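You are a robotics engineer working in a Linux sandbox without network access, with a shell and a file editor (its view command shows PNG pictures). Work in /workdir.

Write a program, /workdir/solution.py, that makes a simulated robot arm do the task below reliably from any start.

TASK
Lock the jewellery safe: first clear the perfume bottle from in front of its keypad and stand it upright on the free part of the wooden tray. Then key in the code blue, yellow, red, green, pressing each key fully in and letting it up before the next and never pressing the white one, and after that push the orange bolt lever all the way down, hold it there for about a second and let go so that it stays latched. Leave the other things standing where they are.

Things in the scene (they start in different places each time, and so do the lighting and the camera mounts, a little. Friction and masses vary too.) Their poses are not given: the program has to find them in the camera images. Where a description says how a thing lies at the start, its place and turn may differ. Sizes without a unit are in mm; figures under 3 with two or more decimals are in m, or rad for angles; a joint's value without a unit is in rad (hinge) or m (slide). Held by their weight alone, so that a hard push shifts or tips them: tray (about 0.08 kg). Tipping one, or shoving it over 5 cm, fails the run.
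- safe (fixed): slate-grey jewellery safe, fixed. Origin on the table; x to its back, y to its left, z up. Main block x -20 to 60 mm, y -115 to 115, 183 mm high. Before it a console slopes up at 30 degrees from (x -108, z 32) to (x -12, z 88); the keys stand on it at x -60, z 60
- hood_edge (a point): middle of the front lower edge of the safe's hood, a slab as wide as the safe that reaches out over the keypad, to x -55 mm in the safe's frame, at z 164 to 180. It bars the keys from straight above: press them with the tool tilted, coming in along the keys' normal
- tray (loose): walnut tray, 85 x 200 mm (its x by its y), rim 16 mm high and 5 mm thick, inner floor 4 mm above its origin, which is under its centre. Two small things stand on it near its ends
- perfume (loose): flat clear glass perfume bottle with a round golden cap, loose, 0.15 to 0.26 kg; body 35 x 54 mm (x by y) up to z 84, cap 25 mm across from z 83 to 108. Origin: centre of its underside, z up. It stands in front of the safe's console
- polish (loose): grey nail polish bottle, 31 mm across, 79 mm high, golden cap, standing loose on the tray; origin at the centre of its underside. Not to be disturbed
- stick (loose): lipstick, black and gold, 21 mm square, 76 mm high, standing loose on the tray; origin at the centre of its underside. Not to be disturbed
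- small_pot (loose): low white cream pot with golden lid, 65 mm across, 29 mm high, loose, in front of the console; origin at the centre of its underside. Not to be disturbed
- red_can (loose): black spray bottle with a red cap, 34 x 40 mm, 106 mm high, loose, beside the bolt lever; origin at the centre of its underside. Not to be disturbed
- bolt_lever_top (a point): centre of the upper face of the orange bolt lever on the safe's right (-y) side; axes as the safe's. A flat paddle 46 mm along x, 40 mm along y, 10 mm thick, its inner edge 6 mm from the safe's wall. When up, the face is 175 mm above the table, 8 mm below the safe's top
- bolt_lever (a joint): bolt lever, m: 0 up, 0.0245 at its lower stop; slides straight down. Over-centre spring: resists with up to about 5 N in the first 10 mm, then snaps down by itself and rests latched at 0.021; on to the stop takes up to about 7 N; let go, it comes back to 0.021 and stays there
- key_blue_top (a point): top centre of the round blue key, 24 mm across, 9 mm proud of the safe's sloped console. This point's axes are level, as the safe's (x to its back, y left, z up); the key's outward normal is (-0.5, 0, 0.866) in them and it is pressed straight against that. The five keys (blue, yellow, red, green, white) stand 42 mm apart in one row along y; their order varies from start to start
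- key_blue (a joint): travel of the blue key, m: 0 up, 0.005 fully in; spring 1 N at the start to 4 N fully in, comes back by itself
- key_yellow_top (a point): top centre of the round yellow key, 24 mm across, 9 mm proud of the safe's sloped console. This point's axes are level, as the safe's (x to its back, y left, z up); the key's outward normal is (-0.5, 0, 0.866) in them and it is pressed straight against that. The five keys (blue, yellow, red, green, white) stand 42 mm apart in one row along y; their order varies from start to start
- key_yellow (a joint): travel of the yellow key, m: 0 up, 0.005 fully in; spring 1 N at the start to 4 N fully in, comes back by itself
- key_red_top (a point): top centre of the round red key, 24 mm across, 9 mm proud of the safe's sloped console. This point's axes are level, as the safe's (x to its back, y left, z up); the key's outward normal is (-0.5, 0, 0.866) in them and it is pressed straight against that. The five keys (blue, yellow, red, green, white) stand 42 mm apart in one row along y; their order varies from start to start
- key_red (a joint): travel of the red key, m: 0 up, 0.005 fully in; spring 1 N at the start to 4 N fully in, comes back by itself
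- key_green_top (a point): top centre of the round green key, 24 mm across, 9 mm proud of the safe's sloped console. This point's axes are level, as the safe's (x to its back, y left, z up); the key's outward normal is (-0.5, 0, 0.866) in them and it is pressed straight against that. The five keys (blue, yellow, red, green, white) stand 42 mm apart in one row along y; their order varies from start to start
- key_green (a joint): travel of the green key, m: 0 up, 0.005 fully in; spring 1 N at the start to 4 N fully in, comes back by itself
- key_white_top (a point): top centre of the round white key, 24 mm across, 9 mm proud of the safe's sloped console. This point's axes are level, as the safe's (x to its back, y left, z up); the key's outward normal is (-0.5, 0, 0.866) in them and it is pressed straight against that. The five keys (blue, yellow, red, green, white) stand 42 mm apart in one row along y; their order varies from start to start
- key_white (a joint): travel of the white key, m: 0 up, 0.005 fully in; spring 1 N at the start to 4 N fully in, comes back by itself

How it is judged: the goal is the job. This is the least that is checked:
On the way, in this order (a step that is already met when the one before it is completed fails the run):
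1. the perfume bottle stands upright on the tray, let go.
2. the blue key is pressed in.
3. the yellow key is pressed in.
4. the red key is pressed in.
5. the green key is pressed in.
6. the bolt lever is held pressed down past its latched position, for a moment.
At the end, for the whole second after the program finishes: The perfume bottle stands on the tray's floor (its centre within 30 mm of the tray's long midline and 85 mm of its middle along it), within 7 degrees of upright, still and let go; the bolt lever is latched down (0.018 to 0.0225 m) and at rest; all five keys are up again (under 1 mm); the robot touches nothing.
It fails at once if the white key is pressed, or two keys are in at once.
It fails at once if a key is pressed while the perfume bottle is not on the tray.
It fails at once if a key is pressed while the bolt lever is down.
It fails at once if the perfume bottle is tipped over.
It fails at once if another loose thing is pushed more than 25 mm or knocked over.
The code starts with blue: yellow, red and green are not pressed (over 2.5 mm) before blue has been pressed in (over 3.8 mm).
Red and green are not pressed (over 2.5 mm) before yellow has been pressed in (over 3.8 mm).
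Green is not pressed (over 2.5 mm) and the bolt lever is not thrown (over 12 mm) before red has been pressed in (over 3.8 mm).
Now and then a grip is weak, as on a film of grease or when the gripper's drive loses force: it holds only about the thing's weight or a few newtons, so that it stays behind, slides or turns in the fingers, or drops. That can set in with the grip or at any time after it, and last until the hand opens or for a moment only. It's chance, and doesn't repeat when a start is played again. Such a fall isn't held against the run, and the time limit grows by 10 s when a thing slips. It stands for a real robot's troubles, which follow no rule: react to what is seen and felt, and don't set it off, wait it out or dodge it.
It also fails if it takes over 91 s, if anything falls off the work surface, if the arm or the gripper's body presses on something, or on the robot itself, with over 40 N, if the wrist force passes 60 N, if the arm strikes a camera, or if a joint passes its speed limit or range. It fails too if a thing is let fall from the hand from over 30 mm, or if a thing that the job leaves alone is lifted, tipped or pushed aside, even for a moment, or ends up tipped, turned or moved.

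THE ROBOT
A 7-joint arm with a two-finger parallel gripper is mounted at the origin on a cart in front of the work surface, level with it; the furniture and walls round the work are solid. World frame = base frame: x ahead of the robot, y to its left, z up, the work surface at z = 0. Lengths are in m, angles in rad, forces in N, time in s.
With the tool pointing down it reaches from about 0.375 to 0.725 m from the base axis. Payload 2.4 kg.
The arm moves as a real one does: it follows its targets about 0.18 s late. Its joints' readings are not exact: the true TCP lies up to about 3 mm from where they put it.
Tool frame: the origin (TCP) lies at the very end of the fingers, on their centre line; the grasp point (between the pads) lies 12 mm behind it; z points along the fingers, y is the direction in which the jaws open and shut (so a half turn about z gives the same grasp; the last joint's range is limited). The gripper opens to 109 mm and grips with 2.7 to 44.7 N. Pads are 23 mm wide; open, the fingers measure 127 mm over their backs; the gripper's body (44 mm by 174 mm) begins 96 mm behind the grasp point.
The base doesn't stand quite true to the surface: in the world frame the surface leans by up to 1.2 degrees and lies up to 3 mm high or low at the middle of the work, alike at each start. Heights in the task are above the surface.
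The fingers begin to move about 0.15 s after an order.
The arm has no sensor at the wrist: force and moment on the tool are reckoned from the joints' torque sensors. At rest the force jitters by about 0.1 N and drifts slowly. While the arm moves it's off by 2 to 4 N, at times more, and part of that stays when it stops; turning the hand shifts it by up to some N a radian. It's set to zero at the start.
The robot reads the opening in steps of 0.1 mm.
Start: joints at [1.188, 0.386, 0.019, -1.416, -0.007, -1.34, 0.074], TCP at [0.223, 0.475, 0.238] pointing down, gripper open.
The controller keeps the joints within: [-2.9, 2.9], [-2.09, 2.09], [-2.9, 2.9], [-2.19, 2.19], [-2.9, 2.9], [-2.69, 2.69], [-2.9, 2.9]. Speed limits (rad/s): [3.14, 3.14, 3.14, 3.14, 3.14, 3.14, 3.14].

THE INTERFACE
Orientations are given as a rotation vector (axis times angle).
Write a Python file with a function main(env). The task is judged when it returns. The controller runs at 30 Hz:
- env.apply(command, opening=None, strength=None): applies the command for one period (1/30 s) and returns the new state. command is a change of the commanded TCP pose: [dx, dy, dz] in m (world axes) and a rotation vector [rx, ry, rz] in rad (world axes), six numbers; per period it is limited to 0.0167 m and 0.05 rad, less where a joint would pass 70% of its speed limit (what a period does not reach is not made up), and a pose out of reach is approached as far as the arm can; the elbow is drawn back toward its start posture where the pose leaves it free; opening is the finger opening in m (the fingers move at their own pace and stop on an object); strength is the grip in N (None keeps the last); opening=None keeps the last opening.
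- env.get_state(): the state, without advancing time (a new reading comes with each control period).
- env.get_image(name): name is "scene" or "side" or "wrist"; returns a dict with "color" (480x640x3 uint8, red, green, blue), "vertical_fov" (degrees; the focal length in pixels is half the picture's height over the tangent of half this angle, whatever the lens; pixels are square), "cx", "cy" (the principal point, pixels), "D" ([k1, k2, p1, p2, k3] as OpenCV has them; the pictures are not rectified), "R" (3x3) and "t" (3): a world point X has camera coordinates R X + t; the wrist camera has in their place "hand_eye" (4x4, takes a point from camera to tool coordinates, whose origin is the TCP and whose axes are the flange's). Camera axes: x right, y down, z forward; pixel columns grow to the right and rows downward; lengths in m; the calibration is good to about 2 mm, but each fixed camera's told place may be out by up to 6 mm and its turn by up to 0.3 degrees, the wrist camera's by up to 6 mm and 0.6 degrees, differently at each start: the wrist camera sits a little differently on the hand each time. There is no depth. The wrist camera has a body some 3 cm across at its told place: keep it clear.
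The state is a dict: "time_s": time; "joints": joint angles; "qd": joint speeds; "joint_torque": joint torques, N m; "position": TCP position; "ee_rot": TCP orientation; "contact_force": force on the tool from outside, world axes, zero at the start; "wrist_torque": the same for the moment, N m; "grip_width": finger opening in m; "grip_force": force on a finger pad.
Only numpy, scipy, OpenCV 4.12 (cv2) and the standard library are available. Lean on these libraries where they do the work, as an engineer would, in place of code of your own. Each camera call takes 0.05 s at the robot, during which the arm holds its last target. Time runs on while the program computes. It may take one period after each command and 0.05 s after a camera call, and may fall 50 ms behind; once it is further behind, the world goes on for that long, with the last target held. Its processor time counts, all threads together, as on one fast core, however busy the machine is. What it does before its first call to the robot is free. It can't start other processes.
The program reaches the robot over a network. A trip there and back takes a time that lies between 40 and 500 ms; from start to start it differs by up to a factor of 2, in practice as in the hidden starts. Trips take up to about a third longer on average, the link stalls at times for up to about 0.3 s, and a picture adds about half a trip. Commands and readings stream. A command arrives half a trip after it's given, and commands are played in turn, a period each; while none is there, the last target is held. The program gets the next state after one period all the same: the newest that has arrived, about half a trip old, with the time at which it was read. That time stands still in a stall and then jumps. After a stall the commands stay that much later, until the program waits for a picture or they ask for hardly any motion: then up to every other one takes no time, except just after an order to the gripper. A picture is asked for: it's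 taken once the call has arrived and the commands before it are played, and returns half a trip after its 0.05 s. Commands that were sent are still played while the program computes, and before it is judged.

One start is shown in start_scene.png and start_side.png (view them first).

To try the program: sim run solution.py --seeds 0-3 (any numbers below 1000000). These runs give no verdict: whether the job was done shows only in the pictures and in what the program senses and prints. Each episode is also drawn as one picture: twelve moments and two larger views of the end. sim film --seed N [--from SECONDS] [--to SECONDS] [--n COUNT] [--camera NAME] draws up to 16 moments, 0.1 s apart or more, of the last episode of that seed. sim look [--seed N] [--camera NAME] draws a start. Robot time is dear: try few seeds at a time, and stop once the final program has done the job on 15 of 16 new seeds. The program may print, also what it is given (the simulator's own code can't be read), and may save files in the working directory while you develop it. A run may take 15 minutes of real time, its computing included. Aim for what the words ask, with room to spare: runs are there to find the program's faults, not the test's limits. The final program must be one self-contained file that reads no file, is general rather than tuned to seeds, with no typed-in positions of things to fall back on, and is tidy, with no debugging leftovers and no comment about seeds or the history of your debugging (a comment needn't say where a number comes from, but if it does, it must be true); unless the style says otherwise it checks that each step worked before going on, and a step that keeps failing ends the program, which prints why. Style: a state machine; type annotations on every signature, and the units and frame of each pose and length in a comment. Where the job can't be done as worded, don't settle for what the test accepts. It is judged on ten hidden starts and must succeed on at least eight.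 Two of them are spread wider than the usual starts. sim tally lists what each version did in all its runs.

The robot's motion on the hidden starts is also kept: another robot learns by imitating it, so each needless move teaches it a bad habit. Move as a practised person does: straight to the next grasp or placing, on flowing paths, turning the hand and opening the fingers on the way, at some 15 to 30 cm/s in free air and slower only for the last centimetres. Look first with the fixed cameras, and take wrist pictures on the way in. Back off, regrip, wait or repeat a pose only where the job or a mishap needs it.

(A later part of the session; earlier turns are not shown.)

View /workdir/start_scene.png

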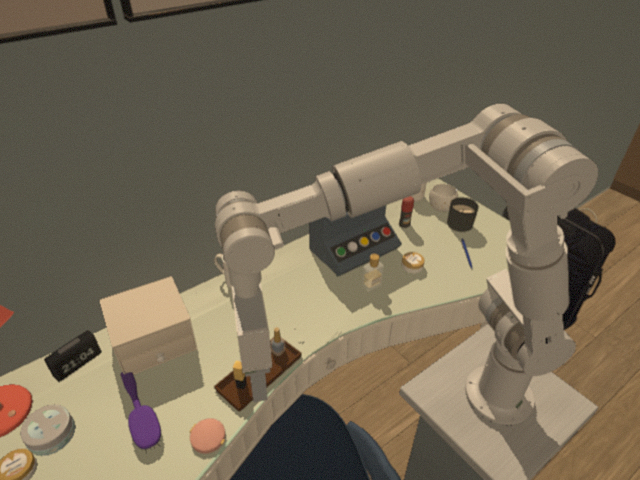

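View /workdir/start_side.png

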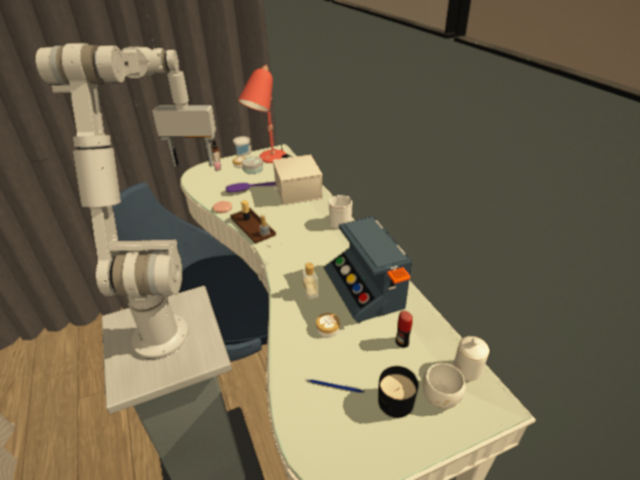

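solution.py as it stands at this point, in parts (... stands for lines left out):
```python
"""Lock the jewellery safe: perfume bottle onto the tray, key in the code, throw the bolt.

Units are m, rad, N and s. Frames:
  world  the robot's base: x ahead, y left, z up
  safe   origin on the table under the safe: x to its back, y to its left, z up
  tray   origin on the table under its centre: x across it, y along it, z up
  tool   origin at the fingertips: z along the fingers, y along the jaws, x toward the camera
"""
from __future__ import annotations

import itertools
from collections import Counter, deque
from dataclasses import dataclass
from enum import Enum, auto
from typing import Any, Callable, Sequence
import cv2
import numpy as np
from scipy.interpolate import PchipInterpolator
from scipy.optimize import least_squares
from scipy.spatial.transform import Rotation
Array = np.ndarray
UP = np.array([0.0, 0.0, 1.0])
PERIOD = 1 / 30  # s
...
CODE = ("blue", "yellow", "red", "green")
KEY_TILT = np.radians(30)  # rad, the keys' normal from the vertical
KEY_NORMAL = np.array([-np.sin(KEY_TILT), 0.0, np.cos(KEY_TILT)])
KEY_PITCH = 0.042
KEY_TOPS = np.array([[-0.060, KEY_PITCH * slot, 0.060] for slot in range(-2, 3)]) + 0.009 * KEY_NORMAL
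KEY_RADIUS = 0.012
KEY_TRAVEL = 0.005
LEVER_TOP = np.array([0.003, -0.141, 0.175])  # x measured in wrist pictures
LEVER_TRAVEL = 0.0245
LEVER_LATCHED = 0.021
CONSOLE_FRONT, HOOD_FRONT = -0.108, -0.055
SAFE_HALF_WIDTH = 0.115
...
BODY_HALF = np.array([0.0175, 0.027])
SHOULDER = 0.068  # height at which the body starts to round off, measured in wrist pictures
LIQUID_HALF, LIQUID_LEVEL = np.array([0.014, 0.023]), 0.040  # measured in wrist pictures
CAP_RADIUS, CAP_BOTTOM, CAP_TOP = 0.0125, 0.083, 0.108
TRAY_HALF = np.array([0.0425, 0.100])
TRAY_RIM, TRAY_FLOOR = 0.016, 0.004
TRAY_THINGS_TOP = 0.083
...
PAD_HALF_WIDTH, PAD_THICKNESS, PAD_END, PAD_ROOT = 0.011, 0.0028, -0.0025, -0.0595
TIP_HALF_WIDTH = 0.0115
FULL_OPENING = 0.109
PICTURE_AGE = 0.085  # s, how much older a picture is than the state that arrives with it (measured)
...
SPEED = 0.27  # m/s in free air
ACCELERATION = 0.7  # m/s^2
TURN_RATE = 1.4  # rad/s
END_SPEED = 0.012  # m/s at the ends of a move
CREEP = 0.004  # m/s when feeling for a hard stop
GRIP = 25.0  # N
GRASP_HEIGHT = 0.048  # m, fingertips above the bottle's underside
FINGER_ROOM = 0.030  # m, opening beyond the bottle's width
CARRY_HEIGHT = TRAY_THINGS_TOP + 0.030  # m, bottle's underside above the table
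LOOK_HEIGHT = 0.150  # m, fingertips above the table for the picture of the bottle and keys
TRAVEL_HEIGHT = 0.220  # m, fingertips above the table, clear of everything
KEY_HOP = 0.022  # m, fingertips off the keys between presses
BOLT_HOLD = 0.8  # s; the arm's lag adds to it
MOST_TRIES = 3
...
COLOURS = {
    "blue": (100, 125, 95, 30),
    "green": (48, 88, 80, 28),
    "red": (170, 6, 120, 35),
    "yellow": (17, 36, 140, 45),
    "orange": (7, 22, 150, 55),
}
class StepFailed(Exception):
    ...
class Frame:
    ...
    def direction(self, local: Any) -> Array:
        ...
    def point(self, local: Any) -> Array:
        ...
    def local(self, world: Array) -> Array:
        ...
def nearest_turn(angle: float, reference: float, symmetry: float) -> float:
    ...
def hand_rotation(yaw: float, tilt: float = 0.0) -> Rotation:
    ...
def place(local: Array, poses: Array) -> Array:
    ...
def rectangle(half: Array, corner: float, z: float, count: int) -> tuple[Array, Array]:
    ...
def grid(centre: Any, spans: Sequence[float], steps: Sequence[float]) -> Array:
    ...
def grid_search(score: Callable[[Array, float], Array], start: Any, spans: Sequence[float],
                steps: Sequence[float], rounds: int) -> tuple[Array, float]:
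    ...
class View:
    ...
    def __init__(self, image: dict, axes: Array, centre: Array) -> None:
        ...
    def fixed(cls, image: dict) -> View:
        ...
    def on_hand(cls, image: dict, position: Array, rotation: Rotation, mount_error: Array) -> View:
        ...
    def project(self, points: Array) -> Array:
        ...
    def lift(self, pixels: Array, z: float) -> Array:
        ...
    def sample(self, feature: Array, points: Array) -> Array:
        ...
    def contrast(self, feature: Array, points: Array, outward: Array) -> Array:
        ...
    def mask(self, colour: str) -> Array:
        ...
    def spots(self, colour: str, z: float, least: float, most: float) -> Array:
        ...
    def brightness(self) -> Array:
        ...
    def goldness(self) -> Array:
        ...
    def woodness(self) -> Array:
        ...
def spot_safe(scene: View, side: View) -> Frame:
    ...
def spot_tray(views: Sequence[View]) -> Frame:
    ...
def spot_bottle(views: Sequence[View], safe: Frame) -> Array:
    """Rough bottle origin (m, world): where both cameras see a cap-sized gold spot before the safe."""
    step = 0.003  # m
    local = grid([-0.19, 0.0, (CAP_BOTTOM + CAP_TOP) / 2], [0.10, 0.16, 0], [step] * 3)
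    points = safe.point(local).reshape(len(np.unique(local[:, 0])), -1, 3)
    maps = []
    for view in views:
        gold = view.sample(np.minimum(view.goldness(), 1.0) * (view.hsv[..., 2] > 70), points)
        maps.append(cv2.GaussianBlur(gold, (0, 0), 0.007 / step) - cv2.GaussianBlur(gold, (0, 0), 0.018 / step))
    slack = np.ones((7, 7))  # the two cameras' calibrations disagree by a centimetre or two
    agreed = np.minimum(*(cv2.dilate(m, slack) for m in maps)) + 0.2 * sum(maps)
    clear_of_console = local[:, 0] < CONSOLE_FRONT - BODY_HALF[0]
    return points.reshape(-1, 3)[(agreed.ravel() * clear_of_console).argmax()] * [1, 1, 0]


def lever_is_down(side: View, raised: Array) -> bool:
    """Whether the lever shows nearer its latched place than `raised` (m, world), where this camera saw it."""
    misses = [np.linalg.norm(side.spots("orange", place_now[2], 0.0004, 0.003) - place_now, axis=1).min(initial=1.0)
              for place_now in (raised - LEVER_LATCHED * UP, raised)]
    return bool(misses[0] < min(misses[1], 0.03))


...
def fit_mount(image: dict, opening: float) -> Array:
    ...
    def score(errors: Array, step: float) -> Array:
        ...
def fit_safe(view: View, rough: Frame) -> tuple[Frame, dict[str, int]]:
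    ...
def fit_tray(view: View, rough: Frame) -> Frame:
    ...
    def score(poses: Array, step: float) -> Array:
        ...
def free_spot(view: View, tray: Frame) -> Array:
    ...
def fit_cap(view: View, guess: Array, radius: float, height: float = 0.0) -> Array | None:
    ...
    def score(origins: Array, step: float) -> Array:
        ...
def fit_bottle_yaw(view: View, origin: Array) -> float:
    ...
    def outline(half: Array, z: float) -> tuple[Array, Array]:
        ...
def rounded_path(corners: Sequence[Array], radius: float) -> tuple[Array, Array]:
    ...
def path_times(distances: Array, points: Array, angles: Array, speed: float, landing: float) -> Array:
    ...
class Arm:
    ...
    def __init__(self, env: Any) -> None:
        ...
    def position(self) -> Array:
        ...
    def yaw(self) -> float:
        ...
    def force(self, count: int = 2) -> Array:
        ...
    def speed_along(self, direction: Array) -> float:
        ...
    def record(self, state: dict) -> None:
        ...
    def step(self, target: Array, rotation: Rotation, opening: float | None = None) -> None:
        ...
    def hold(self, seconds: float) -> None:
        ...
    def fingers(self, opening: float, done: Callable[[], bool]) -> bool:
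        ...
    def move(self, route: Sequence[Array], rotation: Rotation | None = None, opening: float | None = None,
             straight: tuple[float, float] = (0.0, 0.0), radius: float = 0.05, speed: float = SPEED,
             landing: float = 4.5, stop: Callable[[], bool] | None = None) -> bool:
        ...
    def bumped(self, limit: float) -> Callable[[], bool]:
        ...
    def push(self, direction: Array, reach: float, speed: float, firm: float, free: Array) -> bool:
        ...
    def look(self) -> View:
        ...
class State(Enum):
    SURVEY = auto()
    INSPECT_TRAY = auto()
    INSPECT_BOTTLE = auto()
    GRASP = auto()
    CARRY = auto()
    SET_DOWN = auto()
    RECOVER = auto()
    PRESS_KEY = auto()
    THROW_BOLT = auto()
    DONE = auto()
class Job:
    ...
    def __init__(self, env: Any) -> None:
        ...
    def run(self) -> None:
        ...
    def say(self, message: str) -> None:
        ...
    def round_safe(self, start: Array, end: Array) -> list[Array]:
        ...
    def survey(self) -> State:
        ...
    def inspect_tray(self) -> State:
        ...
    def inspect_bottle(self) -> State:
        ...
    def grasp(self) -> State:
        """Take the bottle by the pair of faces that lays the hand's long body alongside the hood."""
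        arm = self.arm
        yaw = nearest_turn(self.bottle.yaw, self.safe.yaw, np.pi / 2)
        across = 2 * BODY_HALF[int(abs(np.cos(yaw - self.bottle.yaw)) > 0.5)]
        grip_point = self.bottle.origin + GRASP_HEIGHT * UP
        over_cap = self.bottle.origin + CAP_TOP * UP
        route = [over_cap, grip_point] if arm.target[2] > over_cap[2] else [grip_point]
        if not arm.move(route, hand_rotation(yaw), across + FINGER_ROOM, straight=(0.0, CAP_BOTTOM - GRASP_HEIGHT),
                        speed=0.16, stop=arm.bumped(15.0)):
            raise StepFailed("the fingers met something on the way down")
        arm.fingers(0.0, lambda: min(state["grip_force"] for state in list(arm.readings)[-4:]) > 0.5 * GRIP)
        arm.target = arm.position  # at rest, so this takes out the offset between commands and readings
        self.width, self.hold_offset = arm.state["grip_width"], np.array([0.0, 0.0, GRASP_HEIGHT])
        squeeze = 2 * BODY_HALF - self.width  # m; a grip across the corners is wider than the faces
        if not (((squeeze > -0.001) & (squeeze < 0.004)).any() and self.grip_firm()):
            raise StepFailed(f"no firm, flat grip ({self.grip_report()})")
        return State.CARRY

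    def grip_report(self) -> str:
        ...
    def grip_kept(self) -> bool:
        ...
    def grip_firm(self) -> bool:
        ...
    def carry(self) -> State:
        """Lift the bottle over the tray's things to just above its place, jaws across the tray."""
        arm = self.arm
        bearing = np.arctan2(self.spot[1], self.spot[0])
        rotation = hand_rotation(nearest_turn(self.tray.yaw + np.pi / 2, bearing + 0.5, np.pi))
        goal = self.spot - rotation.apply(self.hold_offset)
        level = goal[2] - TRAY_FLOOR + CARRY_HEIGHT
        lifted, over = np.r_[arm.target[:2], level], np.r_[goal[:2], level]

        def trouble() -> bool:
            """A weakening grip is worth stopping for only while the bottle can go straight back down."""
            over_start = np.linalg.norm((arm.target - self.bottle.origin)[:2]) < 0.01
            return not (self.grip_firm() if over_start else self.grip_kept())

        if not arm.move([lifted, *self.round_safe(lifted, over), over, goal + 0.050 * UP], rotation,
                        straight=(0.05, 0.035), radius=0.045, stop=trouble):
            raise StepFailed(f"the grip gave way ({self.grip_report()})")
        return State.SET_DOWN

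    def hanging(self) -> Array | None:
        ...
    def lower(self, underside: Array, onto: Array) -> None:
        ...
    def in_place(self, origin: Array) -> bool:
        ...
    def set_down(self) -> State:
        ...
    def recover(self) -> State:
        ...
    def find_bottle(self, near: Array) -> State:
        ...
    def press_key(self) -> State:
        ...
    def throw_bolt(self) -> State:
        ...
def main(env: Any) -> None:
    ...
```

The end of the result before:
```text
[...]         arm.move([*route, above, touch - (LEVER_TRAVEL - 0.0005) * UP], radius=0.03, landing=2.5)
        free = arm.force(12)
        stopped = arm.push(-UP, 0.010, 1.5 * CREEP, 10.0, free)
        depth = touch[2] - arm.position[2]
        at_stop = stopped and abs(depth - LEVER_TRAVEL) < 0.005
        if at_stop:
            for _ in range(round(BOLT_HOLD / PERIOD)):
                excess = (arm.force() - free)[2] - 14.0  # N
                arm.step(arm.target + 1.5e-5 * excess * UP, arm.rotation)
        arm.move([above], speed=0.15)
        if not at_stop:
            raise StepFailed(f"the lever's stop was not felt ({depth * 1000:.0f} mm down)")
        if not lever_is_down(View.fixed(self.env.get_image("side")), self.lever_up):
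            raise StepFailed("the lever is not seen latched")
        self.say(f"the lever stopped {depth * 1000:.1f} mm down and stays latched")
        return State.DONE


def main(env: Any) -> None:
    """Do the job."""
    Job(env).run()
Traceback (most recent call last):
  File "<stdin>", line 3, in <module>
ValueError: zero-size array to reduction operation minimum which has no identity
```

```bash
cd /workdir; python3 - <<'E'
s=open('solution.py').read()
def rep(a,b):
    global s
    assert s.count(a)==1,a
    s=s.replace(a,b)
rep("list(arm.readings)[-4:]) > 0.5 * GRIP)","list(arm.readings)[-5:]) > 1.0)")
rep("""        bearing = np.arctan2(self.spot[1], self.spot[0])
        rotation = hand_rotation(nearest_turn(self.tray.yaw + np.pi / 2, bearing + 0.5, np.pi))
""","""        leftward = np.arctan2(self.spot[1], self.spot[0]) + 0.5  # rad, world: the camera faces away from the safe
        rotation = hand_rotation(nearest_turn(self.tray.yaw + np.pi / 2, leftward, np.pi))
""")
rep("""    misses = [np.linalg.norm(side.spots("orange", place_now[2], 0.0004, 0.003) - place_now, axis=1).min(initial=1.0)
              for place_now in (raised - LEVER_LATCHED * UP, raised)]
    return bool(misses[0] < min(misses[1], 0.03))
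""","""    off_latched, off_raised = (  # m
        np.linalg.norm(side.spots("orange", top[2], 0.0004, 0.003) - top, axis=1).min(initial=1.0)
        for top in (raised - LEVER_LATCHED * UP, raised))
    return bool(off_latched < min(off_raised, 0.03))
""")
rep("""Units are m, rad, N and s. Frames:""","""The fixed cameras give rough places, the wrist camera fine ones on the way in, and every
contact is finished by feel. Units are m, rad, N and s. Frames:""")
rep("  tool   origin","  bottle origin at the centre of its underside: x through its flat faces, z up\n  tool   origin")
rep("""    local = grid([-0.19, 0.0, (CAP_BOTTOM + CAP_TOP) / 2], [0.10, 0.16, 0], [step] * 3)
""","""    middle = [CONSOLE_FRONT - 0.08, 0.0, (CAP_BOTTOM + CAP_TOP) / 2]  # m, safe: of the area searched
    local = grid(middle, [0.10, 0.16, 0], [step] * 3)
""")
open('solution.py','w').write(s)
E
sed -n 318,650p solution.py; python3 - <<'E'
import pickle,numpy as np
from scipy.signal import find_peaks
from scipy.spatial.transform import Rotation as R
for s in (13,14,15,16,18,56):
    d=pickle.load(open(f'/workdir/data/run_{s}.pkl','rb'));L=d['log'];n=R.from_euler('z',d['job']['safe'][1]).apply([-.5,0,.866])
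    G=np.array([l[2]['grip_force']*(l[2]['grip_width']<.01 and l[2]['position'][2]<.1) for l in L]);D=np.array([l[2]['position']@n for l in L])*1e3;o=[]
    for i in find_peaks(G,3,distance=30)[0]:
        j=i
        while G[j]>0:j-=1
        o.append((round(D[j+1]-D[i],1),round(D[j]-D[i],1),round(G[i],1)))
    print(s,np.array(o).tolist())
E
```

```text

def fit_mount(image: dict, opening: float) -> Array:
    """Error of the wrist camera's told place (m, tool), from the outlines of the open black pads."""
    view = View.on_hand(image, np.zeros(3), Rotation.identity(), np.zeros(3))
    half, run = PAD_HALF_WIDTH, np.linspace(0.1, 0.9, 6)[:, None]
    points, normals = [], []
    for side in (-1, 1):
        face, back = side * opening / 2, side * (opening / 2 + PAD_THICKNESS)
        for start, end, normal in (
            ((half, face, PAD_END), (-half, face, PAD_END), (0, -side, 0)),
            ((-half, face, PAD_END), (-half, face, PAD_ROOT), (-1, 0, 0)),
            ((half, back, PAD_END), (half, back, PAD_ROOT), (1, 0, 0)),
            ((half, back, PAD_ROOT), (-half, back, PAD_ROOT), (0, side, 0)),
        ):
            points.append(start + run * np.subtract(end, start))
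            normals.append(np.tile(normal, (len(run), 1)))
    points, normals, darkness = np.vstack(points), np.vstack(normals), -view.brightness()

    def score(errors: Array, step: float) -> Array:
        edges = view.contrast(darkness, points - errors[:, None], normals * max(step, 0.0005))
        return np.tanh(edges / 0.6).mean(axis=1)

    error, quality = grid_search(score, np.zeros(3), [0.009] * 3, [0.0013] * 3, 4)
    return error if quality > 0.25 else np.zeros(3)


def fit_safe(view: View, rough: Frame) -> tuple[Frame, dict[str, int]]:
    """The safe's frame and the slot (row of KEY_TOPS) of each coloured key."""
    key_area = np.pi * KEY_RADIUS ** 2  # m^2
    middles = KEY_TOPS - 0.002 * KEY_NORMAL  # a key's patch takes in some of its side
    expected = rough.point(middles)
    seen = []
    for colour in CODE:
        spots = view.spots(colour, expected[0, 2], 0.5 * key_area, 1.7 * key_area)
        misses = np.linalg.norm(spots[:, None] - expected, axis=-1).min(axis=1)
        if not (misses < 0.035).any():
            raise StepFailed(f"the {colour} key is not seen")
        seen.append(spots[misses.argmin()])
    seen = np.array(seen)

    along = rough.local(seen)[:, 1]
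    slots = np.round((along - along.min()) / KEY_PITCH).astype(int)
    if sorted(slots) == [0, 1, 2, 3]:  # white is at one end: the one with a light disc on the black panel
        first, last = seen[slots.argmin()], seen[slots.argmax()]
        ends = np.array([first - (last - first) / 3, last + (last - first) / 3])[:, None]
        up_slope = np.cross([0.0, 1.0, 0.0], KEY_NORMAL)
        spokes = rough.direction([up_slope, -up_slope, [0, 1, 0], [0, -1, 0]])
        disc = view.sample(view.brightness(), ends + 0.005 * spokes).min(axis=1)
        panel = view.sample(view.brightness(), ends + 0.020 * spokes - rough.direction(0.006 * KEY_NORMAL)).mean(axis=1)
        slots += int((disc - panel).argmax() == 0)
    if len(set(slots)) < len(CODE) or slots.max() >= len(KEY_TOPS):
        raise StepFailed("the coloured keys do not form the keypad's row")

    pixels = view.project(seen)
    fit = least_squares(lambda pose: (view.project(place(middles[slots], pose[None])[0]) - pixels).ravel(),
                        [*rough.origin, rough.yaw])
    safe = Frame(fit.x[:3], fit.x[3])
    if np.abs(fit.fun).max() > 4 or np.linalg.norm(safe.point(LEVER_TOP) - rough.point(LEVER_TOP)) > 0.032:
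        raise StepFailed("the keys do not fit the safe that the fixed cameras saw")
    return safe, dict(zip(CODE, slots.tolist()))


def fit_tray(view: View, rough: Frame) -> Frame:
    """The tray's frame, from the outline of its rim."""
    blur = 0.0008  # m by which the bright table eats into the dark rim
    points, normals = rectangle(TRAY_HALF - blur, 0.008, TRAY_RIM, 10)
    wood = view.woodness()

    def score(poses: Array, step: float) -> Array:
        outward = place(normals, poses * [0, 0, 0, 1]) * max(step, 0.0012)
        return np.tanh(view.contrast(wood, place(points, poses), outward) / 0.2).mean(axis=1)

    pose, _ = grid_search(score, [*rough.origin, rough.yaw], [0.036, 0.036, 0, 0.24], [0.006, 0.006, 1, 0.06], 1)
    pose, quality = grid_search(score, pose, [0.006, 0.006, 0.016, 0.06], [0.003, 0.003, 0.008, 0.03], 4)
    if quality < 0.35:
        raise StepFailed("the tray's rim is not seen")
    return Frame(pose[:3], pose[3])


def free_spot(view: View, tray: Frame) -> Array:
    """Middle (m, world) of the longest stretch of the tray's floor that is bare from side to side."""
    local = grid([0, 0, TRAY_FLOOR], [0.028, 0.090, 0], [0.002, 0.002, 1])
    along = np.unique(local[:, 1])  # m, tray
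    wood = view.sample(view.woodness(), tray.point(local)).reshape(-1, len(along))
    bare = (wood < 0.7 * np.median(wood)).sum(axis=0) < 3
    ends = np.flatnonzero(np.diff(np.r_[0, bare, 0])).reshape(-1, 2) - [0, 1]
    stretch = max(along[ends], key=np.ptp, default=np.zeros(2))
    if np.ptp(stretch) < 2 * BODY_HALF[0] + 0.016:
        raise StepFailed("no free part of the tray is seen")
    return tray.point([0.0, stretch.mean(), TRAY_FLOOR])


def fit_cap(view: View, guess: Array, radius: float, height: float = 0.0) -> Array | None:
    """Origin (m, world) of an upright bottle, from the outline of its cap, or None if there is none.

    It is sought within `radius` (m) sideways and `height` (m) up or down of `guess` (m, world).
    """
    angles = np.linspace(0, 2 * np.pi, 24, endpoint=False)
    normals = np.column_stack([np.cos(angles), np.sin(angles), np.zeros_like(angles)])
    gold, wood = view.goldness(), view.woodness()

    def score(origins: Array, step: float) -> Array:
        points = origins[:, None] + CAP_RADIUS * normals
        far_side = ((points - view.centre) * normals).sum(axis=-1) > 0
        points[..., 2] += np.where(far_side, CAP_TOP - 0.001, CAP_BOTTOM + 0.001)
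        outward = normals * max(step, 0.001)
        inner, outer = view.sample(gold, points - outward), view.sample(gold, points + outward)
        against_walnut = -2 * view.contrast(wood, points, outward) * (inner > 0.35)
        return np.tanh(np.maximum(inner - outer, against_walnut) / 0.15).mean(axis=1)

    origin, quality = grid_search(score, guess, [radius, radius, height], [0.003, 0.003, 0.006], 5)
    least = 0.45 if radius < 0.02 else 0.62  # a wide search meets more look-alikes
    return origin if quality > least else None


def fit_bottle_yaw(view: View, origin: Array) -> float:
    """Yaw (rad, world) of the bottle at `origin` (m, world), from the edges of its perfume and glass."""
    poses = grid([*origin, 0.0], [0, 0, 0, np.pi / 2], [1, 1, 1, np.radians(1)])
    gold, brightness = view.goldness(), view.brightness()

    def outline(half: Array, z: float) -> tuple[Array, Array]:
        points, normals = rectangle(half, 0.004, z, 14)
        return place(points, poses), place(normals, poses * [0, 0, 0, 1]) * 0.0007

    points, outward = outline(LIQUID_HALF, LIQUID_LEVEL)
    beside_cap = view.sample(gold, points - outward) < 0.55
    liquid = (np.tanh(view.contrast(gold, points, outward) / 0.03) * beside_cap).mean(axis=1)
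    # Glass is lighter or darker as the light falls: an edge counts if it keeps its sign along a side.
    glass = [np.tanh(view.contrast(brightness, *outline(BODY_HALF - inset, z)) / 0.05)
             .reshape(len(poses), 4, -1).mean(axis=2) ** 2
             for z in (0.002, SHOULDER) for inset in np.arange(0.0, 0.009, 0.001)]
    return float(poses[(liquid + 2 * np.mean(glass, axis=(0, 2))).argmax(), 3])


# ---------------------------------------------------------------- the arm


def rounded_path(corners: Sequence[Array], radius: float) -> tuple[Array, Array]:
    """Distances along, and points (m, world) of, a polyline with corners rounded over `radius` (m)."""
    points = [corners[0]]
    t = np.linspace(0, 1, 24)[:, None]
    for before, corner, after in zip(corners, corners[1:], corners[2:]):
        entry, leave = (corner + leg * min(0.5, radius / max(np.linalg.norm(leg), 1e-9))
                        for leg in (before - corner, after - corner))
        points.extend((1 - t) ** 2 * entry + 2 * t * (1 - t) * corner + t ** 2 * leave)
    points = np.array([*points, corners[-1]])
    travelled = np.r_[0, np.cumsum(np.linalg.norm(np.diff(points, axis=0), axis=1))]
    distances = np.linspace(0, max(travelled[-1], 1e-4), 200)
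    return distances, np.column_stack([np.interp(distances, travelled, axis) for axis in points.T])


def path_times(distances: Array, points: Array, angles: Array, speed: float, landing: float) -> Array:
    """When (s) each point of a path is passed, within the limits of speed, turning and acceleration.

    Near the end the speed (m/s) falls to `landing` (1/s) times the distance left.
    """
    step = distances[1]
    bend = np.linalg.norm(np.gradient(np.gradient(points, step, axis=0), step, axis=0), axis=1)
    limit = np.minimum.reduce([np.full_like(distances, speed),
                               END_SPEED + landing * (distances[-1] - distances),
                               np.sqrt(ACCELERATION / (bend + 1e-6)),
                               TURN_RATE / (np.gradient(angles, step) + 1e-6)])
    limit[0] = min(limit[0], END_SPEED)
    reachable = limit ** 2 + 2 * ACCELERATION * np.abs(distances[:, None] - distances)
    speeds = np.sqrt(reachable.min(axis=1))
    return np.r_[0, np.cumsum(2 * step / (speeds[1:] + speeds[:-1]))]


class Arm:
    """Streams smooth motions to the robot and keeps its recent readings."""

    def __init__(self, env: Any) -> None:
        self.env = env
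        self.state = env.get_state()
        self.readings = deque([self.state], maxlen=12)
        self.target = np.array(self.state["position"])  # m, world: the commanded fingertips
        self.rotation = Rotation.from_rotvec(self.state["ee_rot"])  # world: the commanded turn
        self.mount_error = np.zeros(3)  # m, tool

    @property
    def position(self) -> Array:
        """Measured fingertips (m, world)."""
        return np.asarray(self.state["position"])

    @property
    def yaw(self) -> float:
        """Commanded heading (rad, world) of the hand's camera side."""
        x, y, _ = self.rotation.apply([1, 0, 0])
        return float(np.arctan2(y, x))

    def force(self, count: int = 2) -> Array:
        """Force on the tool (N, world), averaged over the last readings."""
        return np.mean([state["contact_force"] for state in list(self.readings)[-count:]], axis=0)

    def speed_along(self, direction: Array) -> float:
        """Measured speed (m/s) along a world direction."""
        earlier = self.readings[-3]
        return float((self.position - earlier["position"]) @ direction
                     / (self.state["time_s"] - earlier["time_s"]))

    def record(self, state: dict) -> None:
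        """Keep a reading, unless the link has stalled and it is the old one again."""
        if state["time_s"] > self.state["time_s"]:
            self.state = state
            self.readings.append(state)

    def step(self, target: Array, rotation: Rotation, opening: float | None = None) -> None:
        """Command a pose (m, world) and an opening (m) for one period."""
        change = np.r_[target - self.target, (rotation * self.rotation.inv()).as_rotvec()]
        self.record(self.env.apply(change, opening=opening, strength=None if opening is None else GRIP))
        self.target, self.rotation = target, rotation

    def hold(self, seconds: float) -> None:
        """Stay at the commanded pose."""
        for _ in range(round(seconds / PERIOD)):
            self.step(self.target, self.rotation)

    def fingers(self, opening: float, done: Callable[[], bool]) -> bool:
        """Order an opening (m) and stay until `done`; False if that does not come."""
        self.step(self.target, self.rotation, opening)
        for _ in range(round(1.6 / PERIOD)):
            self.hold(PERIOD)
            if done():
                return True
        return False

    def move(self, route: Sequence[Array], rotation: Rotation | None = None, opening: float | None = None,
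             straight: tuple[float, float] = (0.0, 0.0), radius: float = 0.05, speed: float = SPEED,
             landing: float = 4.5, stop: Callable[[], bool] | None = None) -> bool:
        """Flow along a route (m, world), turning the hand and setting the opening (m) on the way.

        Neither happens in the first and last `straight` metres. False if `stop` ended the move early.
        """
        distances, points = rounded_path([self.target, *route], radius)
        start = self.rotation
        turn = np.zeros(3) if rotation is None else (rotation * start.inv()).as_rotvec()
        first, last = np.minimum(straight, 0.4 * distances[-1])
        share = np.clip((distances - first) / (distances[-1] - first - last), 0, 1)
        rate = np.minimum(4 * np.minimum(share, 1 - share), 1)
        share = np.cumsum(rate) / rate.sum()
        times = path_times(distances, points, share * np.linalg.norm(turn), speed, landing)
        ticks = np.linspace(0, times[-1], int(times[-1] / PERIOD) + 2)[1:]
        for *point, turned in PchipInterpolator(times, np.column_stack([points, share]))(ticks):
            order, opening = (opening, None) if turned > 0 else (None, opening)
            self.step(np.array(point), Rotation.from_rotvec(turned * turn) * start, order)
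            if stop is not None and stop():
                return False
        return True

    def bumped(self, limit: float) -> Callable[[], bool]:
        """A test for the force on the tool having changed by `limit` (N) from what it is now."""
        free = self.force(4)
        return lambda: bool(np.linalg.norm(self.force() - free) > limit)

    def push(self, direction: Array, reach: float, speed: float, firm: float, free: Array) -> bool:
        """Creep (m/s) up to `reach` (m) along a world direction until stopped by `firm` N over `free` (N).

        The arm is stiff and its readings are late, so the target waits when they stall or fall behind.
        """
        start, depth, last_reading = self.target, 0.0, None
        for _ in range(round((2.0 + reach / speed) / PERIOD)):
            reached = (self.position - start) @ direction
            resistance = (free - self.force()) @ direction
            if resistance > 2 * firm or (resistance > firm and self.speed_along(direction) < 0.7 * speed):
                return True
            if reached > reach:
                break
            if self.state is not last_reading and depth < reached + 0.0035:
                depth += speed * PERIOD
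            last_reading = self.state
            self.step(start + depth * direction, self.rotation)
        return False

    def look(self) -> View:
        """A wrist picture, posed where the hand was when it was taken."""
        image = self.env.get_image("wrist")
        self.record(self.env.get_state())
        times = [state["time_s"] for state in self.readings]
        poses = [np.r_[state["position"], (Rotation.from_rotvec(state["ee_rot"]) * self.rotation.inv()).as_rotvec()]
                 for state in self.readings]
        pose = PchipInterpolator(times, poses)(times[-1] - PICTURE_AGE)
        return View.on_hand(image, pose[:3], Rotation.from_rotvec(pose[3:]) * self.rotation, self.mount_error)


# ---------------------------------------------------------------- the job


class State(Enum):
    SURVEY = auto()
    INSPECT_TRAY = auto()
    INSPECT_BOTTLE = auto()
    GRASP = auto()
    CARRY = auto()
    SET_DOWN = auto()
    RECOVER = auto()
    PRESS_KEY = auto()
    THROW_BOLT = auto()
    DONE = auto()


class Job:
    """The state machine: each state's method does one step, checks it and returns the next state."""

    safe: Frame
    tray: Frame
    bottle: Frame  # where the bottle last stood
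    slots: dict[str, int]  # each coloured key's row in KEY_TOPS
    spot: Array  # m, world: where the bottle's underside goes on the tray
    width: float  # m, the opening with the bottle gripped
    hold_offset: Array  # m, tool: the held bottle's underside
    lever_up: Array  # m, world: the raised lever as the side camera sees it

    def __init__(self, env: Any) -> None:
        self.env = env
        self.arm = Arm(env)
        self.keys_left = list(CODE)
        self.key_depth_error = 0.0  # m along the keys' normal: felt less seen

    def run(self) -> None:
        """Go through the states; a failed step is taken up again from its fallback a few times."""
        steps = {  # state: (its method, the state to fall back to)
            State.SURVEY: (self.survey, State.SURVEY),
            State.INSPECT_TRAY: (self.inspect_tray, State.INSPECT_TRAY),
            State.INSPECT_BOTTLE: (self.inspect_bottle, State.INSPECT_BOTTLE),
            State.GRASP: (self.grasp, State.RECOVER),
            State.CARRY: (self.carry, State.RECOVER),
            State.SET_DOWN: (self.set_down, State.RECOVER),
            State.RECOVER: (self.recover, State.RECOVER),
            State.PRESS_KEY: (self.press_key, State.PRESS_KEY),
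            State.THROW_BOLT: (self.throw_bolt, State.THROW_BOLT),
        }
        state, failures = State.SURVEY, Counter()
        while state is not State.DONE:
13 [[5.2, 6.0, 8.2], [5.0, 6.0, 6.9], [5.0, 6.0, 6.7], [4.9, 5.8, 7.8]]
14 [[4.5, 7.2, 6.8], [4.5, 5.7, 5.8], [5.1, 5.9, 7.1], [5.2, 5.9, 6.4]]
15 [[5.2, 6.0, 7.8], [4.7, 5.5, 8.1], [5.1, 6.0, 10.5], [4.9, 6.1, 13.2]]
16 [[5.3, 6.3, 7.3], [4.7, 5.4, 7.2], [4.8, 5.5, 8.3], [5.1, 6.0, 6.9]]
18 [[5.2, 6.0, 5.7], [5.4, 6.3, 7.6], [5.4, 6.3, 9.0], [5.3, 6.1, 8.9]]
56 [[5.3, 5.8, 8.6], [5.0, 6.4, 5.8], [5.7, 6.8, 9.4], [5.3, 6.5, 7.2]]
```

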